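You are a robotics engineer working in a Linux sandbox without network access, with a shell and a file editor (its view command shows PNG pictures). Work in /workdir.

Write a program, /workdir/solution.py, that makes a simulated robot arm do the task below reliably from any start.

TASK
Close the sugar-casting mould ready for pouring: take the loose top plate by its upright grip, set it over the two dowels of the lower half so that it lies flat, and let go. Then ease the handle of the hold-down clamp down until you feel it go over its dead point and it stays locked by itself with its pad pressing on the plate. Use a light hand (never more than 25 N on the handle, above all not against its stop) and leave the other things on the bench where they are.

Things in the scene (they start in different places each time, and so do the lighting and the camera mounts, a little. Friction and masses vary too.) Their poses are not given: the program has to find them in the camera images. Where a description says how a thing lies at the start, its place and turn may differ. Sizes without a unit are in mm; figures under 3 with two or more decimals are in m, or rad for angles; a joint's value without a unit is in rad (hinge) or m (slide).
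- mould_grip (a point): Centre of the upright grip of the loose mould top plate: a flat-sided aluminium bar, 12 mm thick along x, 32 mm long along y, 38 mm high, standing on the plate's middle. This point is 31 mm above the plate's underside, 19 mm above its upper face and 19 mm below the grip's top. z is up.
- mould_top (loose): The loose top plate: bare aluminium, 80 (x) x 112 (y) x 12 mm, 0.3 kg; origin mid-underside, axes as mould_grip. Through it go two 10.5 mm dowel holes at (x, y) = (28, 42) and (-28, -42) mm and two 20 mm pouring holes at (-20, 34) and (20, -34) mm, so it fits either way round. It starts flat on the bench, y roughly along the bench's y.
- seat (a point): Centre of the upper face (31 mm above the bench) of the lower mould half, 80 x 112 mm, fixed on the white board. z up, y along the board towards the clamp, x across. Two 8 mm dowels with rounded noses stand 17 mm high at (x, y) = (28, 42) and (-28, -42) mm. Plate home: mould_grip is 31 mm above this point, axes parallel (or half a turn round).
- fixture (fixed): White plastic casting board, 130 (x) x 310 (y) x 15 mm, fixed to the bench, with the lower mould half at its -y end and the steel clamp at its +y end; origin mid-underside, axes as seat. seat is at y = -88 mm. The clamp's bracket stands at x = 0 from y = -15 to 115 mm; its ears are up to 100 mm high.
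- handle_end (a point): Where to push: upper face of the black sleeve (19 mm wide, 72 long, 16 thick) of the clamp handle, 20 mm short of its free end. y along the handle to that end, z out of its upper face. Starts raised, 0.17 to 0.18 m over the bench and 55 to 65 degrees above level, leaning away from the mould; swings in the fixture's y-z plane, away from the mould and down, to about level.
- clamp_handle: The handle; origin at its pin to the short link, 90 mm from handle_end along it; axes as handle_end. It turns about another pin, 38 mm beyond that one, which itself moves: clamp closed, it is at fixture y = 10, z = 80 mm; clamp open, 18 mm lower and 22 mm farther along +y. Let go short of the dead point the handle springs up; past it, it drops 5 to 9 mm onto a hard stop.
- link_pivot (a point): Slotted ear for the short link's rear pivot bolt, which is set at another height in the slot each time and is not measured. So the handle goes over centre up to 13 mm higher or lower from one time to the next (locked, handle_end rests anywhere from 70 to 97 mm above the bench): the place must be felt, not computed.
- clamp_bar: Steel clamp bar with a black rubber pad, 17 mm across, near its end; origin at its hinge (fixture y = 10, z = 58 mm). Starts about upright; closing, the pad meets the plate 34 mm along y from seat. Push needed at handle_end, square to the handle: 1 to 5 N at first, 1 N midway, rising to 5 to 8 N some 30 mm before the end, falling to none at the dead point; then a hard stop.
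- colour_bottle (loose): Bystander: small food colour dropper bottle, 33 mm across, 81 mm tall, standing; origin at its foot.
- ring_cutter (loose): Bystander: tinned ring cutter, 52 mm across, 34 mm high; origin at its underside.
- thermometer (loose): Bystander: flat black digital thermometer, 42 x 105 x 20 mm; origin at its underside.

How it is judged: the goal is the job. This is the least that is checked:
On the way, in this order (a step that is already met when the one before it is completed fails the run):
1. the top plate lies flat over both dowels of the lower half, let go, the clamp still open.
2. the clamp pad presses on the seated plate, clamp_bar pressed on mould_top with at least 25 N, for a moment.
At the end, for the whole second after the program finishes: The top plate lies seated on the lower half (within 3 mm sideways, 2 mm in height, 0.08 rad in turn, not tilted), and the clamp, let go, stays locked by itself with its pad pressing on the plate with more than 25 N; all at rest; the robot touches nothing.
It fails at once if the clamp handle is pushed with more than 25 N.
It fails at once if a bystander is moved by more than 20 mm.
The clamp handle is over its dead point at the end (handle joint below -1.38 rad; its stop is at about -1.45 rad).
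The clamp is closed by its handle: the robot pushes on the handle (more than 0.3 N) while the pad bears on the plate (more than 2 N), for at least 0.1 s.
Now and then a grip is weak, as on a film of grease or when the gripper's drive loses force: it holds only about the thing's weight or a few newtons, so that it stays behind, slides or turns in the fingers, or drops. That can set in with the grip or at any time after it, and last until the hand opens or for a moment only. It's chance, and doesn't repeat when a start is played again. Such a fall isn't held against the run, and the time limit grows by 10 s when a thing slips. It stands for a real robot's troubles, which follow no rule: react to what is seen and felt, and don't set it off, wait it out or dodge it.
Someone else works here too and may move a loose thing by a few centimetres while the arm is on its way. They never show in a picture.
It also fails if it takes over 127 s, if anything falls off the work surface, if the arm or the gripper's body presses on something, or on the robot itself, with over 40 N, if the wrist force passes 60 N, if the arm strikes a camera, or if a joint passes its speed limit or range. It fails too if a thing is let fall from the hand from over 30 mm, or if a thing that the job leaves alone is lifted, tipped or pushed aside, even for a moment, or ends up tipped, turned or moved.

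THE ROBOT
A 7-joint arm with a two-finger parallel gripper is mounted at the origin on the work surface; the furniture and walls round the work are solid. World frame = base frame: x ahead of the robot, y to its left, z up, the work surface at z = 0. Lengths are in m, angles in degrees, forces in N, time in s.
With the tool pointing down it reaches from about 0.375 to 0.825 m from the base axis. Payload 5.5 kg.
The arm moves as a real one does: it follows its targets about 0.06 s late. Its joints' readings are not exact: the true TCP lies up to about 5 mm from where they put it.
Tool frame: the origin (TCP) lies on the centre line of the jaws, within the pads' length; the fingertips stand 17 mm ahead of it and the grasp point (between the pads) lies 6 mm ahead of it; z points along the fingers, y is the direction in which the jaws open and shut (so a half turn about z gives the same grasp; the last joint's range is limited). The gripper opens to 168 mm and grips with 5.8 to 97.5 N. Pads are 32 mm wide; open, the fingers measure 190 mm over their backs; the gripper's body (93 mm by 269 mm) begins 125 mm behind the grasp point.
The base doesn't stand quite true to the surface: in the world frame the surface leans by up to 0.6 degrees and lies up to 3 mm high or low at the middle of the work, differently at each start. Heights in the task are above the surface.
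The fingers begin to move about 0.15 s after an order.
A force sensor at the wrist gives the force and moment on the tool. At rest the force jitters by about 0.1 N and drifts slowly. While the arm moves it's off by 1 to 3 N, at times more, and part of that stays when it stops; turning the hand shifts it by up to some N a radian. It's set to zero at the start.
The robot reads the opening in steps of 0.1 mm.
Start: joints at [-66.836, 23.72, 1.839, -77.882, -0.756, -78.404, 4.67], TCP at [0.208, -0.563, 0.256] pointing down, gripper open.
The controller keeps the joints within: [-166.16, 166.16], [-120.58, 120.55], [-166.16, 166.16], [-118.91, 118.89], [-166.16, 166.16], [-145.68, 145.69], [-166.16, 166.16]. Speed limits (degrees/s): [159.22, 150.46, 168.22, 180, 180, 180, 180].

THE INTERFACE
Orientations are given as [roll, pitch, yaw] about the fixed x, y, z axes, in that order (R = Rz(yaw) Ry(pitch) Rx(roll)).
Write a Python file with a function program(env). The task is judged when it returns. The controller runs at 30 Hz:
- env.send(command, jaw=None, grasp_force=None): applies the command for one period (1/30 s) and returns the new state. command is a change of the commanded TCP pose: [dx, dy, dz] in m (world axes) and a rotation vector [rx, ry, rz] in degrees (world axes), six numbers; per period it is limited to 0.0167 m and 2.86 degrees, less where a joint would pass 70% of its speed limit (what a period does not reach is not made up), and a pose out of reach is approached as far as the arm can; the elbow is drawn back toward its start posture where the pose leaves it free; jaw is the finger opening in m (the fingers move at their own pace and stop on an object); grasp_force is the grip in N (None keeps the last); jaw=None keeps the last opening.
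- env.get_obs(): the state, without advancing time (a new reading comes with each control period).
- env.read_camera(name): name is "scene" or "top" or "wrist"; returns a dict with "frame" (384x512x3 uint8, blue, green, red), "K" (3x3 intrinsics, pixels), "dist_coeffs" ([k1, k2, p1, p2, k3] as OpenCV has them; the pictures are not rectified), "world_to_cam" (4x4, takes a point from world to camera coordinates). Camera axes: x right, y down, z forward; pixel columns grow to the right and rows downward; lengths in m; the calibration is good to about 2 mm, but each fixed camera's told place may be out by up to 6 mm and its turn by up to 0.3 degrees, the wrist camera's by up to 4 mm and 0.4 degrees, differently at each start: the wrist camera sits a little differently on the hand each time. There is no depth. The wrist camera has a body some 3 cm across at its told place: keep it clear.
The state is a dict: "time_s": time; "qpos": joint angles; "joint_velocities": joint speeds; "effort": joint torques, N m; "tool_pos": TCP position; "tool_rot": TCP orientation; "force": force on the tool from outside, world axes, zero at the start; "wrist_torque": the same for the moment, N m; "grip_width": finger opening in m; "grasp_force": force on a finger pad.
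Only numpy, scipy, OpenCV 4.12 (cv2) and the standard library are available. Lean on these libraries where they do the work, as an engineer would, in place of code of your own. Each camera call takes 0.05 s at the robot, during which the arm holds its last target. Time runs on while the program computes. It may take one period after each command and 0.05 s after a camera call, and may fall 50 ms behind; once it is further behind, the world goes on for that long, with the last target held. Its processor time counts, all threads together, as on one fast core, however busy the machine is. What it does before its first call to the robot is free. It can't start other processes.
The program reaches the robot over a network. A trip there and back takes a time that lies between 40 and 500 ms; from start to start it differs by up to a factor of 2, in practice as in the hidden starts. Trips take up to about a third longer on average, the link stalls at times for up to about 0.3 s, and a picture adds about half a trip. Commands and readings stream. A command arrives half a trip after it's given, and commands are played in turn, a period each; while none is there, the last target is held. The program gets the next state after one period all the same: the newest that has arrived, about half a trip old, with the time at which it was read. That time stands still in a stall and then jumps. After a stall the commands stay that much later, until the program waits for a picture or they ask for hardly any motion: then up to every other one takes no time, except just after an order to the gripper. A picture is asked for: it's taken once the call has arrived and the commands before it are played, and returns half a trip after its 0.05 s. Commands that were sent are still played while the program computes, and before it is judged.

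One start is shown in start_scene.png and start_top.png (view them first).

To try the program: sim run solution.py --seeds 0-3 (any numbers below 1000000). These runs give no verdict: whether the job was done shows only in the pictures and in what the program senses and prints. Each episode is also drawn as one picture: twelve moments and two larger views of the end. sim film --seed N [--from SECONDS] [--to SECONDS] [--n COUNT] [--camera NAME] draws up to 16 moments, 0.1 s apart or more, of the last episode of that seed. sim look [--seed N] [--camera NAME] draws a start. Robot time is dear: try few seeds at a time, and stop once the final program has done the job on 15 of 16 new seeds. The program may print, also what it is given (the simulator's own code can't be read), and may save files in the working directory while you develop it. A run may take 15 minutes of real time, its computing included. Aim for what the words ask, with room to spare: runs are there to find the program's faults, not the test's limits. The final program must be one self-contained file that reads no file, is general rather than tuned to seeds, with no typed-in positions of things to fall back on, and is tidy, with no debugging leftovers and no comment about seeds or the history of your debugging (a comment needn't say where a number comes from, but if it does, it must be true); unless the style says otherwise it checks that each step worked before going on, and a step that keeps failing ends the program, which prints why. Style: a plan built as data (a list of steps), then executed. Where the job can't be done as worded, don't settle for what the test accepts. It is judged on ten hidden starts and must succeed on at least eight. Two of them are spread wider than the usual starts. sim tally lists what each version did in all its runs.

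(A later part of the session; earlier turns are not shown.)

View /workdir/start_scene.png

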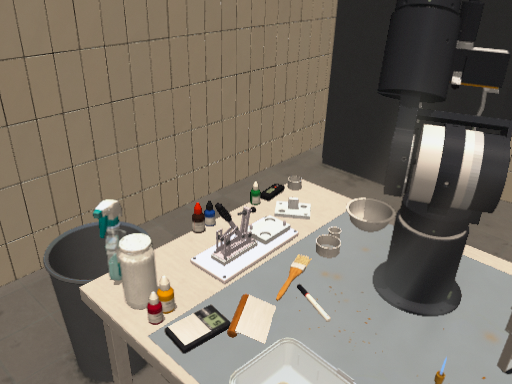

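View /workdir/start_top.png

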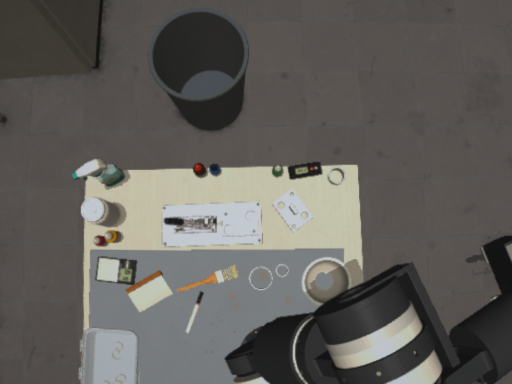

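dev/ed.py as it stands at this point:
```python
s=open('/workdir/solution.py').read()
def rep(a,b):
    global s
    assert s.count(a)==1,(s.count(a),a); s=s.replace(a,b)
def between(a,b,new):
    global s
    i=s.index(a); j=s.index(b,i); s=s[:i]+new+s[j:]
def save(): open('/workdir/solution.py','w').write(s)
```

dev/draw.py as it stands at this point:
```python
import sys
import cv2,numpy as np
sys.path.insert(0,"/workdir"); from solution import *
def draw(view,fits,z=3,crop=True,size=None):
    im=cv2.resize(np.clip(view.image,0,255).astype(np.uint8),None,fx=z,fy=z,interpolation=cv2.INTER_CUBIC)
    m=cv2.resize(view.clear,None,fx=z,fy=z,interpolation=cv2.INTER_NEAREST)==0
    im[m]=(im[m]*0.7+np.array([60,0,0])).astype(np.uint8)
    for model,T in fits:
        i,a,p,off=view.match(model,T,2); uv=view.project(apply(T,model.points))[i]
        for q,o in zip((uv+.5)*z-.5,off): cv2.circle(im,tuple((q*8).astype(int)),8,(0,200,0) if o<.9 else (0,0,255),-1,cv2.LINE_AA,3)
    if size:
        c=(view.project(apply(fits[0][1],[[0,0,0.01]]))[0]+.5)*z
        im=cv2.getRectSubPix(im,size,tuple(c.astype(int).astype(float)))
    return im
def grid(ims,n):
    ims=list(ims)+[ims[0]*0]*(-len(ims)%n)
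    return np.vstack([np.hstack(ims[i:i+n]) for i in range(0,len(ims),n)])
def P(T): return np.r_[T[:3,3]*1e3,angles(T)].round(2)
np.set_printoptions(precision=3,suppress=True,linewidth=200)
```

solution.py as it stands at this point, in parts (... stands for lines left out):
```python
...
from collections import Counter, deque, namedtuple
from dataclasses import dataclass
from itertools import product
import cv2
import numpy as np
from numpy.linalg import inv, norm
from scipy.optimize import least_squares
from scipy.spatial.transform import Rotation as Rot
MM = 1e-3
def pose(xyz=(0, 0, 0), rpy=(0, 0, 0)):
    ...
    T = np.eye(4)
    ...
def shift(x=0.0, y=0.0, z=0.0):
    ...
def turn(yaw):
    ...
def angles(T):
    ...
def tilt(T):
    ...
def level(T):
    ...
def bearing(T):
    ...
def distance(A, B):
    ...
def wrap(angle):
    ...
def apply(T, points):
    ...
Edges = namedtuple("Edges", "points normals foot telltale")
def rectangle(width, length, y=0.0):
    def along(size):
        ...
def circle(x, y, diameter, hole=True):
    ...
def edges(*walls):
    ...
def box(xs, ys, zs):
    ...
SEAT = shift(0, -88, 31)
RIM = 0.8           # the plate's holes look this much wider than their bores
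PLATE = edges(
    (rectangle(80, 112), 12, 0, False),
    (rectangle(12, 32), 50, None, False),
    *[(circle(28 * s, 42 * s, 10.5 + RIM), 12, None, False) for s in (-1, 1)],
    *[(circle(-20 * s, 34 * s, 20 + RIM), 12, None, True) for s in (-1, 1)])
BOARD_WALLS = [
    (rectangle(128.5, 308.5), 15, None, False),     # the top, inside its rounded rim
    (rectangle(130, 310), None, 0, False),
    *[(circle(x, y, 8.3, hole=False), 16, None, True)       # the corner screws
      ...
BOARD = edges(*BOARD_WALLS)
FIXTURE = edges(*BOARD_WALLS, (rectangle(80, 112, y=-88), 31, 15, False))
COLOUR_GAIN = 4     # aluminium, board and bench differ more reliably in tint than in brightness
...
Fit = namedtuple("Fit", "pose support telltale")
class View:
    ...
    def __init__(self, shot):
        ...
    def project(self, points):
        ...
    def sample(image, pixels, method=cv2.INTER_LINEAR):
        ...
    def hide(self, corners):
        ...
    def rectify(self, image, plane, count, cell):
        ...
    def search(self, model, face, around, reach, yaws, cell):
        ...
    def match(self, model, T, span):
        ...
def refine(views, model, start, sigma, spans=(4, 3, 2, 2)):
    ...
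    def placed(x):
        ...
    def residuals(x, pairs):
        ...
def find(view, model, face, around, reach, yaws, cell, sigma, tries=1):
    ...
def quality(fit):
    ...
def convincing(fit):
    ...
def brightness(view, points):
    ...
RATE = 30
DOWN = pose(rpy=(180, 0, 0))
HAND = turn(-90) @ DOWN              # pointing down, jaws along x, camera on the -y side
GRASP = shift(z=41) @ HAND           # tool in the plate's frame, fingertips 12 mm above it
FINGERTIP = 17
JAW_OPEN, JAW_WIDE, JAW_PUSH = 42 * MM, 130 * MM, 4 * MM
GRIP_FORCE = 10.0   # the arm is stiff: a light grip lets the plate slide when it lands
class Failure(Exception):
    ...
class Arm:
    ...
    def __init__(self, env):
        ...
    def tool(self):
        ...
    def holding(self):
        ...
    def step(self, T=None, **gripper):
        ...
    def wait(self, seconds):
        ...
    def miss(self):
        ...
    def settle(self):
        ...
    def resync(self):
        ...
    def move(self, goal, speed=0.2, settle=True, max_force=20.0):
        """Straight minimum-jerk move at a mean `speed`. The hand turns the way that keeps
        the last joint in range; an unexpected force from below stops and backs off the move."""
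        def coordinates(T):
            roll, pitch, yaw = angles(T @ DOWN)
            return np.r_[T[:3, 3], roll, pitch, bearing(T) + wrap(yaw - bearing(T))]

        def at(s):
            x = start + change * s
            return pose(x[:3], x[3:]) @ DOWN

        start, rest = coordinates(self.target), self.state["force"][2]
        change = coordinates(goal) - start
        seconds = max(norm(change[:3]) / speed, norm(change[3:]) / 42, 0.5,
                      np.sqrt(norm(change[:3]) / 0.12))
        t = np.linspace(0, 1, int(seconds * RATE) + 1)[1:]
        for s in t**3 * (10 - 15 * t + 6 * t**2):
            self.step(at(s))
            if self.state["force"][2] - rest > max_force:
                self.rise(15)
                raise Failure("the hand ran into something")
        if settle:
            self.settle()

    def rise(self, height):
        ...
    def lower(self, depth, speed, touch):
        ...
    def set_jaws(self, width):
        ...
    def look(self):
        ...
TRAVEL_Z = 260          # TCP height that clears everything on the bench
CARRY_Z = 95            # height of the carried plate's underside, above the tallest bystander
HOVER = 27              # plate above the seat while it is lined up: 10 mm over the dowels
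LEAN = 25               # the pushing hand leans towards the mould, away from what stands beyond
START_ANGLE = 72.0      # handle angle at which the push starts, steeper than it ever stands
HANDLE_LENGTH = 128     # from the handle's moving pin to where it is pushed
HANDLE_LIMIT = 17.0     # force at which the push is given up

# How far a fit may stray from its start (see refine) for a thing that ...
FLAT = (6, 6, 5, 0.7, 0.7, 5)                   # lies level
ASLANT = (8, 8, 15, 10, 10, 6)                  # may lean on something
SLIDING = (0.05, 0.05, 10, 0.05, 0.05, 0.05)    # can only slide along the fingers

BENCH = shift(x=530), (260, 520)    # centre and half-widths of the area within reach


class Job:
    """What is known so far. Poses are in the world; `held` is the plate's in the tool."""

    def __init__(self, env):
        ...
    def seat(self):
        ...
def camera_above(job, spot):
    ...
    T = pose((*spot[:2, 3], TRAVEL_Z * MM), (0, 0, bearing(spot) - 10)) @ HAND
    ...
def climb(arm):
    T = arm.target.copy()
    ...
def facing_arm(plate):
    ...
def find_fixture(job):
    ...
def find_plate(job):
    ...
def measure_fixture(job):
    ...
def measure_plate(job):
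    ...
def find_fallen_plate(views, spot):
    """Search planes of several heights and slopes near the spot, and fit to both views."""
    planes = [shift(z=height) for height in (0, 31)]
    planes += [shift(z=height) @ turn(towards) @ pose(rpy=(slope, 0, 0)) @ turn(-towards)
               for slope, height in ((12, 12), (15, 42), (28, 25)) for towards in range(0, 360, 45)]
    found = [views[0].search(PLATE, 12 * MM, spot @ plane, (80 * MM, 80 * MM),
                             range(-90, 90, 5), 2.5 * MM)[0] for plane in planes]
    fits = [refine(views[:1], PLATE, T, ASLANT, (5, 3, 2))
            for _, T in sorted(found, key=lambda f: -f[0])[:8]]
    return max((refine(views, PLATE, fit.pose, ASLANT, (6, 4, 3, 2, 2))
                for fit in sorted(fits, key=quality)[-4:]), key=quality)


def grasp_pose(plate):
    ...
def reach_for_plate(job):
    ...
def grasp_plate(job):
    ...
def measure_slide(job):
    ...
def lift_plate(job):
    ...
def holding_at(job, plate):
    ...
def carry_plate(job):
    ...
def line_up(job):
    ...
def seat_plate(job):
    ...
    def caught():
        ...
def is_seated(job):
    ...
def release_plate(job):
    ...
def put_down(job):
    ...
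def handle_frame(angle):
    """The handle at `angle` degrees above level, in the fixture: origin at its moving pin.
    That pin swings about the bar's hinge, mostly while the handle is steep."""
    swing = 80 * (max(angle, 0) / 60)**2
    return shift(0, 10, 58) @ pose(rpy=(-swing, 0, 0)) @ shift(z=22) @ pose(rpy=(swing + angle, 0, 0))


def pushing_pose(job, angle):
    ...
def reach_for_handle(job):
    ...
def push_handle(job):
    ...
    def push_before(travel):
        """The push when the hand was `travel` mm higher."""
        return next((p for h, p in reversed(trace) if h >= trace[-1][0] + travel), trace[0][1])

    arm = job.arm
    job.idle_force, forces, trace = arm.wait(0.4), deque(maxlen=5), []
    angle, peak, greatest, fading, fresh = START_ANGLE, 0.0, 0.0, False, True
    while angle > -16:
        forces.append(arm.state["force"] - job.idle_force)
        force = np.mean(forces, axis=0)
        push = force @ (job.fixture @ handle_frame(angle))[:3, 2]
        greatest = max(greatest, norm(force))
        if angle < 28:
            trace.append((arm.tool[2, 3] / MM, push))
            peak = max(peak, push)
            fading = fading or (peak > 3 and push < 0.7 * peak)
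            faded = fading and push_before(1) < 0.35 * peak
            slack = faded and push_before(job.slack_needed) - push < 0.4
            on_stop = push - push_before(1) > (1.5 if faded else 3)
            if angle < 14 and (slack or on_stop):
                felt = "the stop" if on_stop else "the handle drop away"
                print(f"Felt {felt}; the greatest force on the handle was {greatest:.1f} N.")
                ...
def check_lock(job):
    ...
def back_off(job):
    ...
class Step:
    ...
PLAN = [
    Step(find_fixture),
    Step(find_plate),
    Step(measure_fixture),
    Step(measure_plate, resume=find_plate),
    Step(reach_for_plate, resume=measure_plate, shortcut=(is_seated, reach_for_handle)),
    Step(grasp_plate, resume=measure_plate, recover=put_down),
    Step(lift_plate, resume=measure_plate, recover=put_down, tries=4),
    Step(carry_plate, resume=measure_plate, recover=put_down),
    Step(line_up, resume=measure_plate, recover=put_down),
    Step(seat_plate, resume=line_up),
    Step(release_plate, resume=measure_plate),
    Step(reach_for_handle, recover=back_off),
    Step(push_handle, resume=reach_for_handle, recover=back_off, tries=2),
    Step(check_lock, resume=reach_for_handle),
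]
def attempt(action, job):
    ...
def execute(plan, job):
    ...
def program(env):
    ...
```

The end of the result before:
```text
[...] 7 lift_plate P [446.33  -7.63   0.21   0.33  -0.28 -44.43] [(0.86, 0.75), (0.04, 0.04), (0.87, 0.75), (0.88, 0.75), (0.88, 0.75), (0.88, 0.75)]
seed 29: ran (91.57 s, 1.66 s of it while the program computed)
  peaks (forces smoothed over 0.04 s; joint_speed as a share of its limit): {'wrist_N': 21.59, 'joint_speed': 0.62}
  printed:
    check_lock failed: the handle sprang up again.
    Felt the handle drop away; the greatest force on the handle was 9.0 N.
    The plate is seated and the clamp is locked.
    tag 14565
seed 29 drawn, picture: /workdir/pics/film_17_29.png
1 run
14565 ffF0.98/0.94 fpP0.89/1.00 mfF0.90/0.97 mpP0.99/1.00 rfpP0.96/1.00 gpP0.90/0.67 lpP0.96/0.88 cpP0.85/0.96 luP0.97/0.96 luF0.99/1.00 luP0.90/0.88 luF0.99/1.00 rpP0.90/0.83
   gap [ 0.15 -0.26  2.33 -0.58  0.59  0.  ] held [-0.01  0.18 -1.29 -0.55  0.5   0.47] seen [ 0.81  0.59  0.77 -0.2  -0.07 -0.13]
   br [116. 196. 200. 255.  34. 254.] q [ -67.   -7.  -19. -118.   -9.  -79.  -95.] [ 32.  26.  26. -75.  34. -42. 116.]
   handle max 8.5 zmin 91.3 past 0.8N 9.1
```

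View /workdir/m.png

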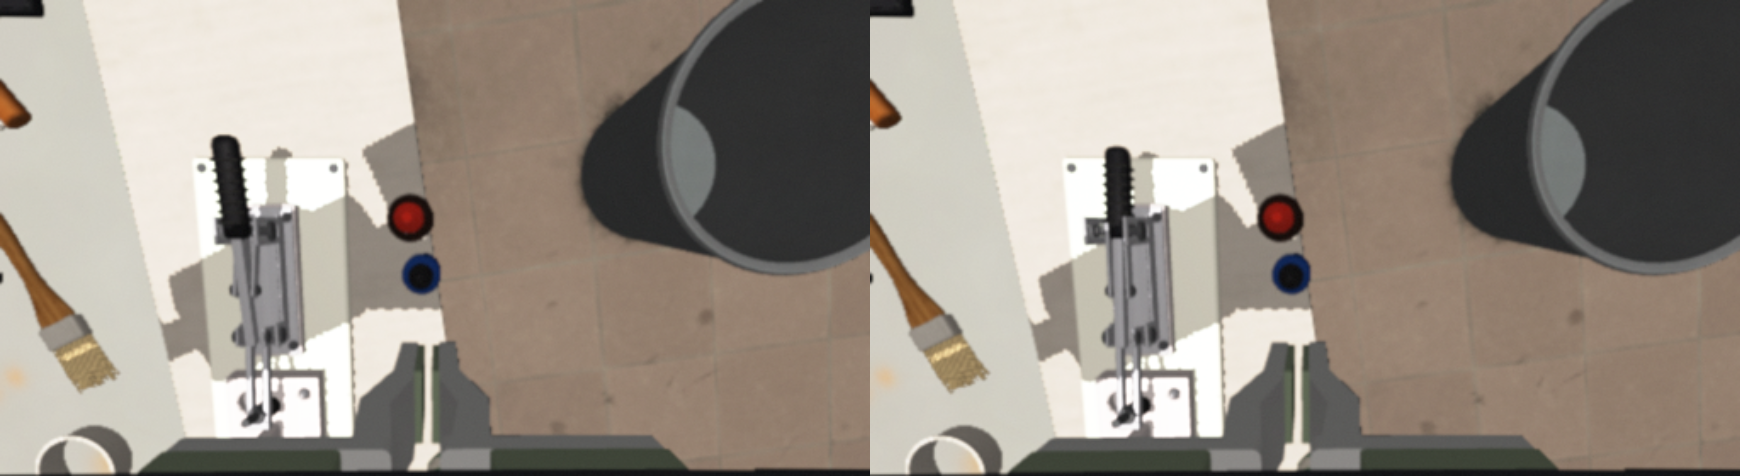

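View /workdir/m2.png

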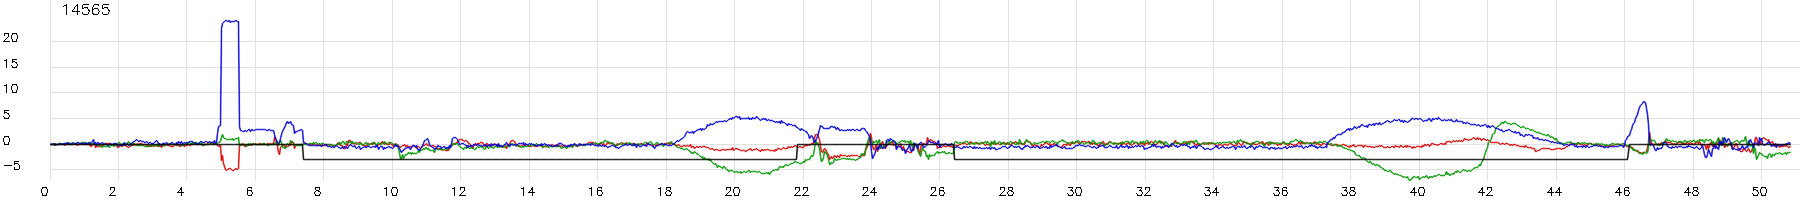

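```bash
cd /workdir; python3 - <<'E'
import sys; sys.path.insert(0,'dev')
from ed import *
rep('''print(f"Felt {felt}; the greatest force on the handle was {greatest:.1f} N.")''','''print(f"Felt {felt}, after a push of up to {greatest:.1f} N.")''')
rep("BENCH = shift(x=530), (260, 520)    # centre and half-widths of the area within reach","BENCH = shift(x=530), (260, 520)    # centre and half-widths of the area that is searched")
save()
E
awk 'length>100{print FILENAME":"FNR": "length}' solution.py; python3 -m pyflakes solution.py 2>&1 | head; sed -n '1,/^# ---.* robot/p' solution.py
```

```text
solution.py:92: 103
solution.py:186: 101
solution.py:210: 103
solution.py:701: 102
"""Close a sugar-casting mould: set the top plate over its dowels, then lock the toggle clamp.

The board and the plate are found by fitting edge models of their known shapes to the
pictures. Seating the plate and taking the clamp over its dead point are done by feel.
PLAN, at the end of the file, lists the steps and where to take up again if one fails.

Poses are 4x4 matrices in m. Plain lengths are in mm, angles in degrees and forces in N.
"""
from collections import Counter, deque, namedtuple
from dataclasses import dataclass
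from itertools import product

import cv2
import numpy as np
from numpy.linalg import inv, norm
from scipy.optimize import least_squares
from scipy.spatial.transform import Rotation as Rot

MM = 1e-3


# ---------------------------------------------------------------- poses

def pose(xyz=(0, 0, 0), rpy=(0, 0, 0)):
    """4x4 transform from a position in m and roll, pitch, yaw in degrees."""
    T = np.eye(4)
    T[:3, :3] = Rot.from_euler("xyz", rpy, degrees=True).as_matrix()
    T[:3, 3] = xyz
    return T


def shift(x=0.0, y=0.0, z=0.0):
    """Translation given in mm."""
    return pose(np.array([x, y, z]) * MM)


def turn(yaw):
    return pose(rpy=(0, 0, yaw))


def angles(T):
    return Rot.from_matrix(T[:3, :3]).as_euler("xyz", degrees=True)


def tilt(T):
    return np.degrees(np.arccos(np.clip(T[2, 2], -1, 1)))


def level(T):
    return pose(T[:3, 3], (0, 0, angles(T)[2]))


def bearing(T):
    return np.degrees(np.arctan2(T[1, 3], T[0, 3]))


def distance(A, B):
    return norm(A[:3, 3] - B[:3, 3])


def wrap(angle):
    return (angle + 180) % 360 - 180


def apply(T, points):
    return np.asarray(points) @ T[:3, :3].T + T[:3, 3]


# ---------------------------------------------------------------- shapes

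# Points on a thing's edges, the normals of the walls there (into the air), whether
# each lies at the foot of its wall, and whether it belongs to a telltale feature.
Edges = namedtuple("Edges", "points normals foot telltale")


def rectangle(width, length, y=0.0):
    def along(size):
        return np.linspace(3 - size / 2, size / 2 - 3, int(size / 3))

    rows = [(side * width / 2, y + t, side, 0) for side in (-1, 1) for t in along(length)]
    rows += [(t, y + side * length / 2, 0, side) for side in (-1, 1) for t in along(width)]
    return np.hsplit(np.array(rows), 2)


def circle(x, y, diameter, hole=True):
    a = np.linspace(0, 2 * np.pi, 24, endpoint=False)
    radial = np.c_[np.cos(a), np.sin(a)]
    return (x, y) + radial * diameter / 2, -radial if hole else radial


def edges(*walls):
    """Edge model from walls given as (outline, top z, foot z, telltale), in mm; None omits an edge."""
    rows = [(np.r_[p, z] * MM, np.r_[n, 0.0], foot, telltale)
            for outline, top, bottom, telltale in walls
            for z, foot in ((top, False), (bottom, True)) if z is not None
            for p, n in zip(*outline)]
    return Edges(*map(np.array, zip(*rows)))


def box(xs, ys, zs):
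    return np.array(list(product(xs, ys, zs))) * MM


SEAT = shift(0, -88, 31)
RIM = 0.8           # the plate's holes look this much wider than their bores
PLATE = edges(
    (rectangle(80, 112), 12, 0, False),
    (rectangle(12, 32), 50, None, False),
    *[(circle(28 * s, 42 * s, 10.5 + RIM), 12, None, False) for s in (-1, 1)],
    *[(circle(-20 * s, 34 * s, 20 + RIM), 12, None, True) for s in (-1, 1)])
BOARD_WALLS = [
    (rectangle(128.5, 308.5), 15, None, False),     # the top, inside its rounded rim
    (rectangle(130, 310), None, 0, False),
    *[(circle(x, y, 8.3, hole=False), 16, None, True)       # the corner screws
      for x in (-56, 56) for y in (-146, 146)]]
BOARD = edges(*BOARD_WALLS)
FIXTURE = edges(*BOARD_WALLS, (rectangle(80, 112, y=-88), 31, 15, False))


# ---------------------------------------------------------------- vision

COLOUR_GAIN = 4     # aluminium, board and bench differ more reliably in tint than in brightness

# A fitted pose, and the shares of all visible points and of the telltale ones that lie on edges.
Fit = namedtuple("Fit", "pose support telltale")


class View:
    """One picture with its calibration and a mask of the pixels that show the scene."""

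    def __init__(self, shot):
        frame = shot["frame"].astype(np.float32)
        grey = frame.mean(2, keepdims=True)
        self.image = grey + COLOUR_GAIN * (frame - grey)
        self.K, self.distortion = shot["K"], shot["dist_coeffs"]
        self.from_world = shot["world_to_cam"]
        self.pose = inv(self.from_world)
        self.clear = np.ones(self.image.shape[:2], np.uint8)
        smooth = cv2.GaussianBlur(self.image, (0, 0), 0.6)
        self.gradient = np.dstack([cv2.Sobel(smooth, cv2.CV_32F, *d, scale=1 / 8)
                                   for d in ((1, 0), (0, 1))])

    def project(self, points):
        return cv2.projectPoints(apply(self.from_world, points), np.zeros(3), np.zeros(3),
                                 self.K, self.distortion)[0][:, 0]

    @staticmethod
    def sample(image, pixels, method=cv2.INTER_LINEAR):
        return cv2.remap(image, np.atleast_3d(pixels).astype(np.float32), None, method)

    def hide(self, corners):
        """Mask what a convex body with these corners covers."""
        hull = cv2.convexHull(self.project(corners).round().astype(np.int32))
        cv2.fillConvexPoly(self.clear, hull, 0)

    def rectify(self, image, plane, count, cell):
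        """Resample the picture on a grid centred on the origin of the plane's x-y."""
        corner = -(np.array(count) - 1) / 2 * cell
        grid = np.array([[cell, 0, corner[0]], [0, cell, corner[1]], [0, 0, 0], [0, 0, 1]])
        maps = cv2.initUndistortRectifyMap(self.K, self.distortion,
                                           inv(self.from_world[:3] @ plane @ grid), np.eye(3),
                                           count, cv2.CV_32FC1)
        return cv2.remap(image, *maps, cv2.INTER_LINEAR)

    def search(self, model, face, around, reach, yaws, cell):
        """Poses of the model, best first, by matching the edge directions of its face at
        height `face` against the picture, within `reach` (x, y) of the pose `around`."""
        on_face = (abs(model.points[:, 2] - face) < 2 * MM) & ~model.foot
        points, normals = model.points[on_face], model.normals[on_face]
        radius = int(norm(points[:, :2], axis=1).max() / cell) + 2
        half = np.ceil(np.array(reach) / cell).astype(int)
        count = tuple(int(n) for n in 2 * (half + radius) + 1)
        plane = around @ pose((0, 0, face))
        flat = cv2.GaussianBlur(self.rectify(self.image, plane, count, cell), (0, 0), 0.7)
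        gx, gy = (cv2.Sobel(flat, cv2.CV_32F, *d, scale=1 / 8) for d in ((1, 0), (0, 1)))
        # Doubled angles ignore polarity; saturating lets faint edges count like shadows.
        weight = self.rectify(self.clear, plane, count, cell) / ((gx**2 + gy**2).sum(2) + 10)
        field = np.dstack([(gx**2 - gy**2).sum(2) * weight, (2 * gx * gy).sum(2) * weight])
        found = []
        for yaw in yaws:
            col, row = (apply(turn(yaw), points)[:, :2] / cell + radius).round().astype(int).T
            doubled = 2 * (np.arctan2(normals[:, 1], normals[:, 0]) + np.radians(yaw))
            template = np.zeros((2 * radius + 1, 2 * radius + 1, 2), np.float32)
            np.add.at(template, (row, col), np.c_[np.cos(doubled), np.sin(doubled)])
            _, score, _, at = cv2.minMaxLoc(cv2.matchTemplate(field, template, cv2.TM_CCORR))
            found.append((score / len(points), around @ pose((*(at - half) * cell, 0), (0, 0, yaw))))
        return sorted(found, key=lambda f: -f[0])

    def match(self, model, T, span):
        """For each visible model point: its index, the edge's normal in the picture, the
        edge pixel within `span` pixels along that normal, and how far off that is."""
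        points, normals = apply(T, model.points), model.normals @ T[:3, :3].T
        pixels = self.project(points)
        along = self.project(points + np.cross(normals, T[:3, 2]) * MM) - pixels
        across = along[:, ::-1] * (1, -1) / norm(along, axis=1, keepdims=True)
        sight = self.pose[:3, 3] - points
        facing = (sight * normals).sum(1) > 0.12 * norm(sight, axis=1)
        clear = self.sample(self.clear, pixels[None], cv2.INTER_NEAREST)[0] > 0
        index = np.flatnonzero(clear & (facing | ~model.foot))
        if not len(index):
            return index, across[:0], pixels[:0], np.zeros(0)
        pixels, across = pixels[index], across[index]
        steps = np.arange(-span, span + 0.1, 0.2)
        line = pixels[:, None] + steps[:, None] * across[:, None]
        gx, gy = (self.sample(np.ascontiguousarray(g), line, cv2.INTER_CUBIC)
                  for g in np.split(self.gradient, 2, axis=2))
        strength = norm(gx * across[:, :1, None] + gy * across[:, 1:, None], axis=2)
        total = np.sqrt((gx**2 + gy**2).sum(2))
        peak = np.zeros_like(strength, bool)
        peak[:, 1:-1] = (strength[:, 1:-1] > strength[:, :-2]) & (strength[:, 1:-1] >= strength[:, 2:])
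        peak &= (strength > 2.5) & (strength > 0.85 * total)
        merit = peak * strength / (strength + 5) * np.exp(-(steps / span)**2)
        offset = steps[merit.argmax(1)]
        return (index, across, pixels + offset[:, None] * across,
                np.where(peak.any(1), abs(offset), np.inf))


def refine(views, model, start, sigma, spans=(4, 3, 2, 2)):
    """Fit the model's pose to the edges in the views. `sigma` says how far it may be from
    `start`: x, y, z in mm and roll, pitch, yaw in degrees, in the model's own axes."""
    def placed(x):
        return start @ pose(x[:3] * MM, x[3:])

    def residuals(x, pairs):
        T = placed(x)
        misses = np.concatenate([((view.project(apply(T, points)) - pixels) * across).sum(1)
                                 for view, points, across, pixels in pairs])
        return np.r_[np.sign(misses) * np.sqrt(np.log1p(misses**2)), x / sigma]     # Cauchy loss

    x = np.zeros(6)
    for span in spans:
        pairs = []
        for view in views:
            index, across, pixels, off = view.match(model, placed(x), span)
            hit = np.isfinite(off)
            if hit.any():
                pairs.append((view, model.points[index[hit]], across[hit], pixels[hit]))
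        if not pairs:
            return Fit(start, 0.0, 0.0)
        x = least_squares(residuals, x, args=(pairs,), method="lm", max_nfev=28).x
    matches = [view.match(model, placed(x), 2) for view in views]
    close = np.concatenate([m[3] for m in matches]) < 1.1
    telltale = model.telltale[np.concatenate([m[0] for m in matches])]
    return Fit(placed(x), close.sum() / max(len(close), 100),
               close[telltale].sum() / max(telltale.sum(), 12))


def find(view, model, face, around, reach, yaws, cell, sigma, tries=1):
    """Search, then refine the `tries` best distinct places; the fits, best first."""
    starts = []
    for _, T in view.search(model, face * MM, around, np.array(reach) * MM, yaws, cell * MM):
        if len(starts) < tries and all(distance(T, other) > 30 * MM for other in starts):
            starts.append(T)
    return sorted((refine([view], model, T, sigma) for T in starts), key=quality, reverse=True)


def quality(fit):
    return fit.support + fit.telltale / 2


def convincing(fit):
    return quality(fit) > 0.72 and fit.telltale > 0.3


def brightness(view, points):
    """Median grey level where these points are seen."""
    return np.median(view.sample(view.image, view.project(points)[None]).mean(2))


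# ---------------------------------------------------------------- robot
```

```bash
cd /workdir; python3 - <<'E'
import sys; sys.path.insert(0,'dev')
from ed import *
rep('''"""Edge model from walls given as (outline, top z, foot z, telltale), in mm; None omits an edge."""''','''"""Edge model from walls given as (outline, top z, foot z, telltale); None omits an edge."""''')
rep('''            found.append((score / len(points), around @ pose((*(at - half) * cell, 0), (0, 0, yaw))))
''','''            found.append((score, around @ pose((*(at - half) * cell, 0), (0, 0, yaw))))
''')
rep('''        peak[:, 1:-1] = (strength[:, 1:-1] > strength[:, :-2]) & (strength[:, 1:-1] >= strength[:, 2:])
''','''        slope = np.diff(strength, axis=1)
        peak[:, 1:-1] = (slope[:, :-1] > 0) & (slope[:, 1:] <= 0)
''')
rep('''    return shift(0, 10, 58) @ pose(rpy=(-swing, 0, 0)) @ shift(z=22) @ pose(rpy=(swing + angle, 0, 0))
''','''    pin = shift(0, 10, 58) @ pose(rpy=(-swing, 0, 0)) @ shift(z=22)
    return pose(pin[:3, 3], (angle, 0, 0))
''')
rep('''        """Poses of the model, best first, by matching the edge directions of its face at
        height `face` against the picture, within `reach` (x, y) of the pose `around`."""
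''','''        """Scored poses of the model, best first, by matching the edge directions of its face
        at height `face` against the picture, within `reach` (x, y) of the pose `around`."""
        face, reach, cell = face * MM, np.array(reach) * MM, cell * MM
''')
rep("np.ceil(np.array(reach) / cell)","np.ceil(reach / cell)")
rep("view.search(model, face * MM, around, np.array(reach) * MM, yaws, cell * MM)","view.search(model, face, around, reach, yaws, cell)")
rep('''views[0].search(PLATE, 12 * MM, spot @ plane, (80 * MM, 80 * MM),
                             range(-90, 90, 5), 2.5 * MM)[0] for plane in planes]''','''views[0].search(PLATE, 12, spot @ plane, (80, 80), range(-90, 90, 5), 2.5)[0]
             for plane in planes]''')
rep('''Straight minimum-jerk move at a mean `speed`. The hand turns the way that keeps
        the last joint in range; an unexpected force from below stops and backs off the move.''','''Straight minimum-jerk move at a mean `speed` in m/s. The hand turns the way that
        keeps the last joint in range. An unexpected force from below stops the move.''')
rep('''Resample the picture on a grid centred on the origin of the plane's x-y.''','''Resample the picture on a grid of `cell` m, centred on the plane's origin.''')
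save()
E
python3 -c "
import sys; sys.path.insert(0,'dev')
from draw import *
import pickle
D=pickle.load(open('data/12285.pkl','rb')); vs=[View(D['pics'][i][2]) for i in(8,9)]
f=find_fallen_plate(vs,shift(456,130)); print(P(f.pose),f[1:]); print(P(handle_frame(60)),P(handle_frame(0)))"
sim run solution.py --seeds 100-103
```

```text
[461.04 122.53  31.34   9.01  -2.85   7.22] (np.float64(0.8175046554934823), np.float64(0.8229166666666666))
[ 0.   31.67 61.82 60.    0.    0.  ] [ 0. 10. 80.  0.  0.  0.]
seed 100: ran (59.54 s, 1.78 s of it while the program computed)
  peaks (forces smoothed over 0.04 s; joint_speed as a share of its limit): {'wrist_N': 22.26, 'joint_speed': 0.59}
  printed:
    Felt the handle drop away, after a push of up to 8.3 N.
    The plate is seated and the clamp is locked.
seed 101: ran (57.4 s, 1.6 s of it while the program computed)
  peaks (forces smoothed over 0.04 s; joint_speed as a share of its limit): {'wrist_N': 21.54, 'joint_speed': 0.63}
  printed:
    Felt the handle drop away, after a push of up to 7.8 N.
    The plate is seated and the clamp is locked.
seed 102: ran (64.4 s, 3.79 s of it while the program computed)
  peaks (forces smoothed over 0.04 s; joint_speed as a share of its limit): {'wrist_N': 18.52, 'joint_speed': 0.6}; upsets: ['mould_top was moved 26 mm at 9.5 s']
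  printed:
    release_plate failed: the plate does not lie flat on the seat.
    Felt the handle drop away, after a push of up to 8.0 N.
    The plate is seated and the clamp is locked.
seed 103: ran (62.84 s, 1.77 s of it while the program computed)
  peaks (forces smoothed over 0.04 s; joint_speed as a share of its limit): {'wrist_N': 20.24, 'joint_speed': 0.64}; upsets: ['mould_top was moved 18 mm at 8.0 s']
  printed:
    Felt the handle drop away, after a push of up to 8.3 N.
    The plate is seated and the clamp is locked.
seed 100 drawn, picture: /workdir/pics/film_21_100.png
seed 101 drawn, picture: /workdir/pics/film_21_101.png
seed 102 drawn, picture: /workdir/pics/film_21_102.png
seed 103 drawn, picture: /workdir/pics/film_21_103.png
4 run
```

View /workdir/pics/film_21_102.png

```bash
cd /workdir; sim film --seed 102 --from 29 --to 42 --n 12 --camera wrist
```

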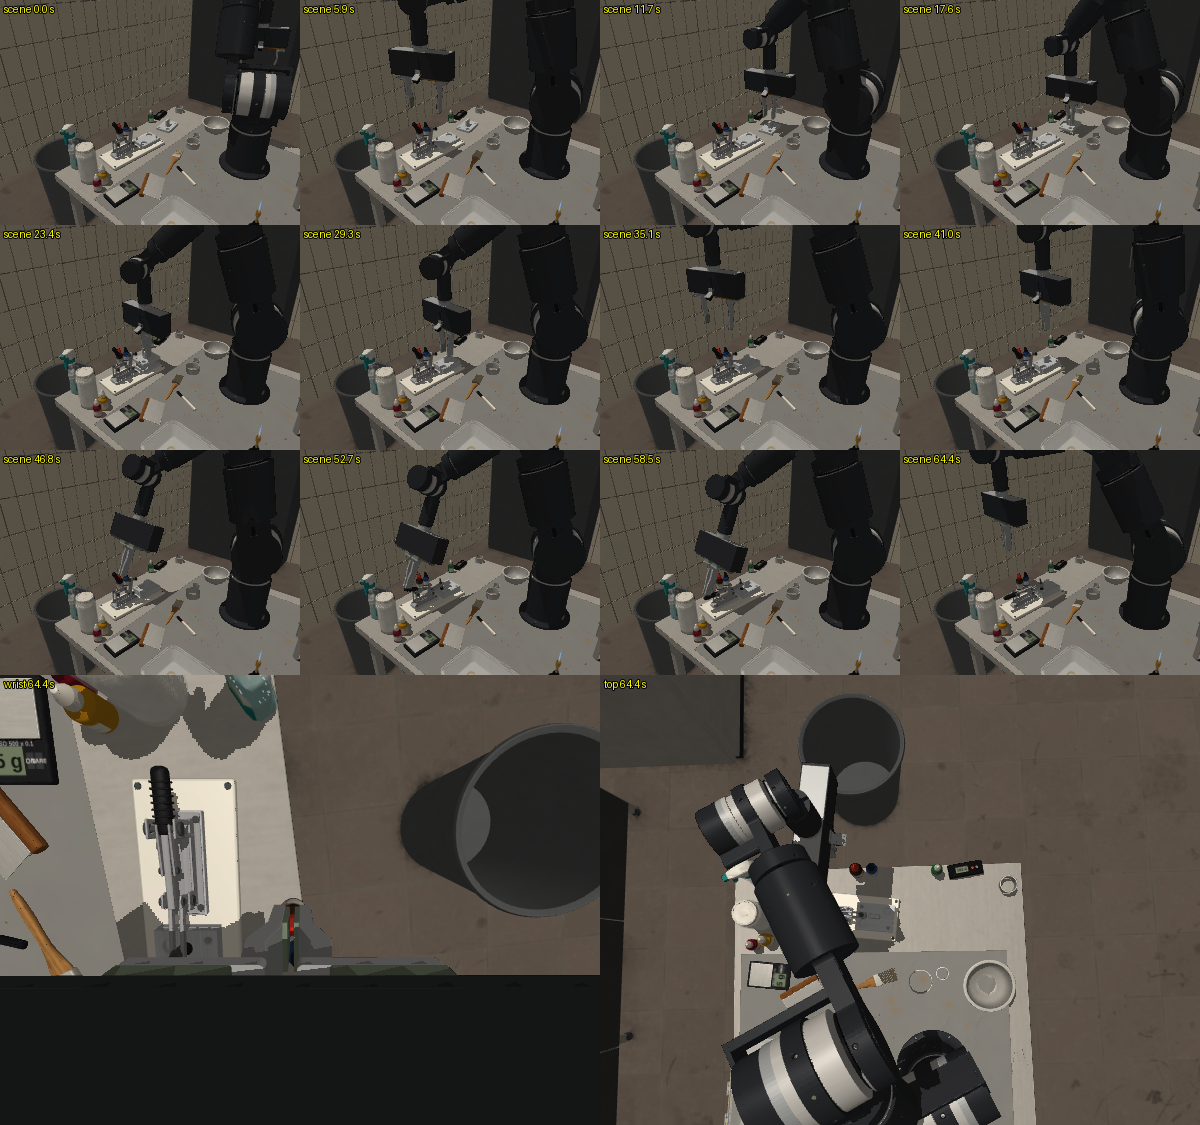

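```text
picture: /workdir/pics/part_2_102.png
```

View /workdir/pics/part_2_102.png

```bash
cd /workdir; sim run dev/rec.py --seeds 102 | tee out.txt; python3 dev/show.py $(grep -oP 'tag \K.*' out.txt) | cut -c1-250 | grep -E "seat_|release|line_up|reach_for_p"
```

View /workdir/m.png

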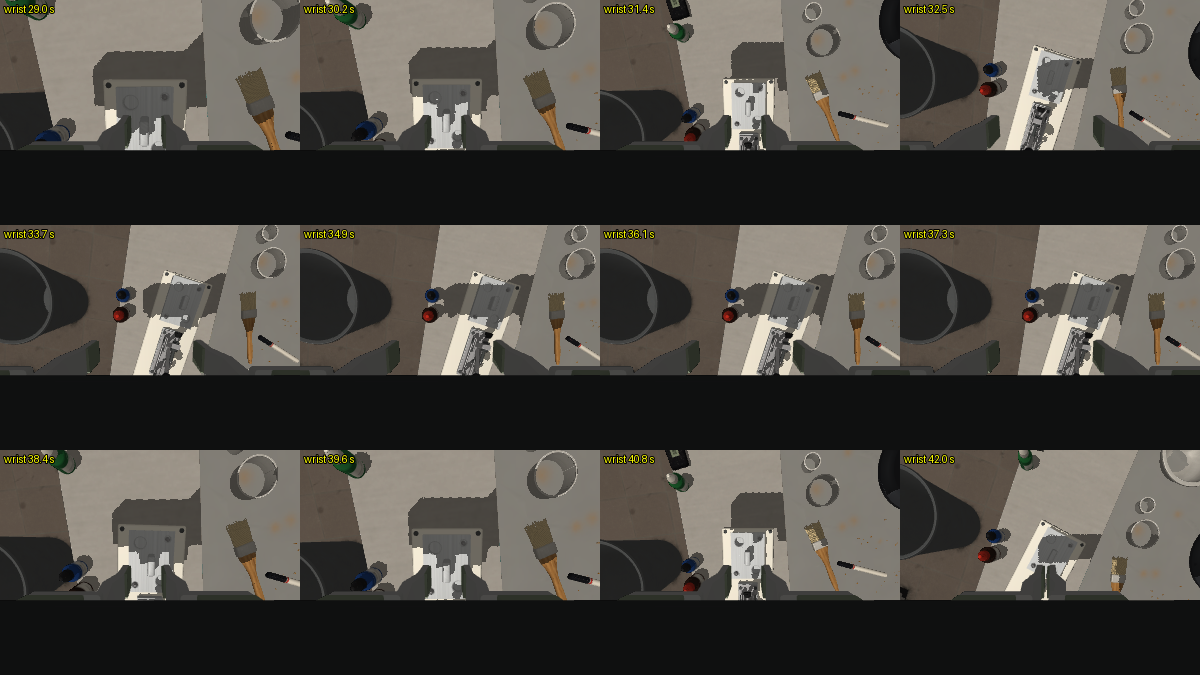

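```text
seed 102: ran (64.46 s, 3.24 s of it while the program computed)
  peaks (forces smoothed over 0.04 s; joint_speed as a share of its limit): {'wrist_N': 18.5, 'joint_speed': 0.6}; upsets: ['mould_top was moved 26 mm at 9.6 s']
  printed:
    release_plate failed: the plate does not lie flat on the seat.
    Felt the handle drop away, after a push of up to 8.1 N.
    The plate is seated and the clamp is locked.
    tag 87342
seed 102 drawn, picture: /workdir/pics/film_22_102.png
1 run
reach_for_plate  True     9.0  12.6 F [451.97 247.67  -7.91   0.52  -0.56  -7.19] P [443.44 -33.69  -7.87   0.29   0.38   8.89] H  
line_up          True    20.4  23.3 F [451.91 246.88  -6.63   0.48  -0.56  -7.28] P [443.44 -33.69  -7.87   0.29   0.38   8.89] H [0.   0.17 0.78 0.18 0.32 0.14] ('gap', array([ 0.9 ,  0.53, 26.18, -0.31,  0.79,  0.04]))
seat_plate       True    23.3  28.3 F [451.91 246.88  -6.63   0.48  -0.56  -7.28] P [443.44 -33.69  -7.87   0.29   0.38   8.89] H [0.   0.17 0.78 0.18 0.32 0.14] ('gap', array([-0.15, -0.53,  1.55, -0.36,  0.87, -0.01]))
release_plate    False   28.3  30.6 F [451.91 246.88  -6.63   0.48  -0.56  -7.28] P [442.23 157.96  29.46  -1.06 -14.16  -7.7 ] H  
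reach_for_plate  True    35.7  39.3 F [451.91 246.88  -6.63   0.48  -0.56  -7.28] P [440.77 158.68  25.62   0.34   0.12  -7.16] H  
5 reach_for_plate P [443.99 -33.58  -5.19   0.92   0.73   8.54] [(0.85, 0.75)]
6 reach_for_plate P [443.44 -33.69  -7.87   0.29   0.38   8.89] [(0.87, 0.83)]
10 line_up P [439.57 159.6   48.78   0.09   0.38  -7.19] [(0.82, 0.83), (0.81, 0.83), (0.84, 0.83), (0.84, 0.83), (0.33, 1.0), (0.46, 0.29)]
10 line_up F [451.91 246.88  -6.63   0.48  -0.56  -7.28] [(0.94, 1.0)]
11 release_plate P [442.23 157.96  29.46  -1.06 -14.16  -7.7 ] [(0.68, 0.51), (0.74, 0.8), (0.72, 0.54), (0.7, 0.74), (0.59, 0.74)]
14 reach_for_plate P [440.77 158.68  25.62   0.34   0.12  -7.16] [(0.71, 0.63)]
```

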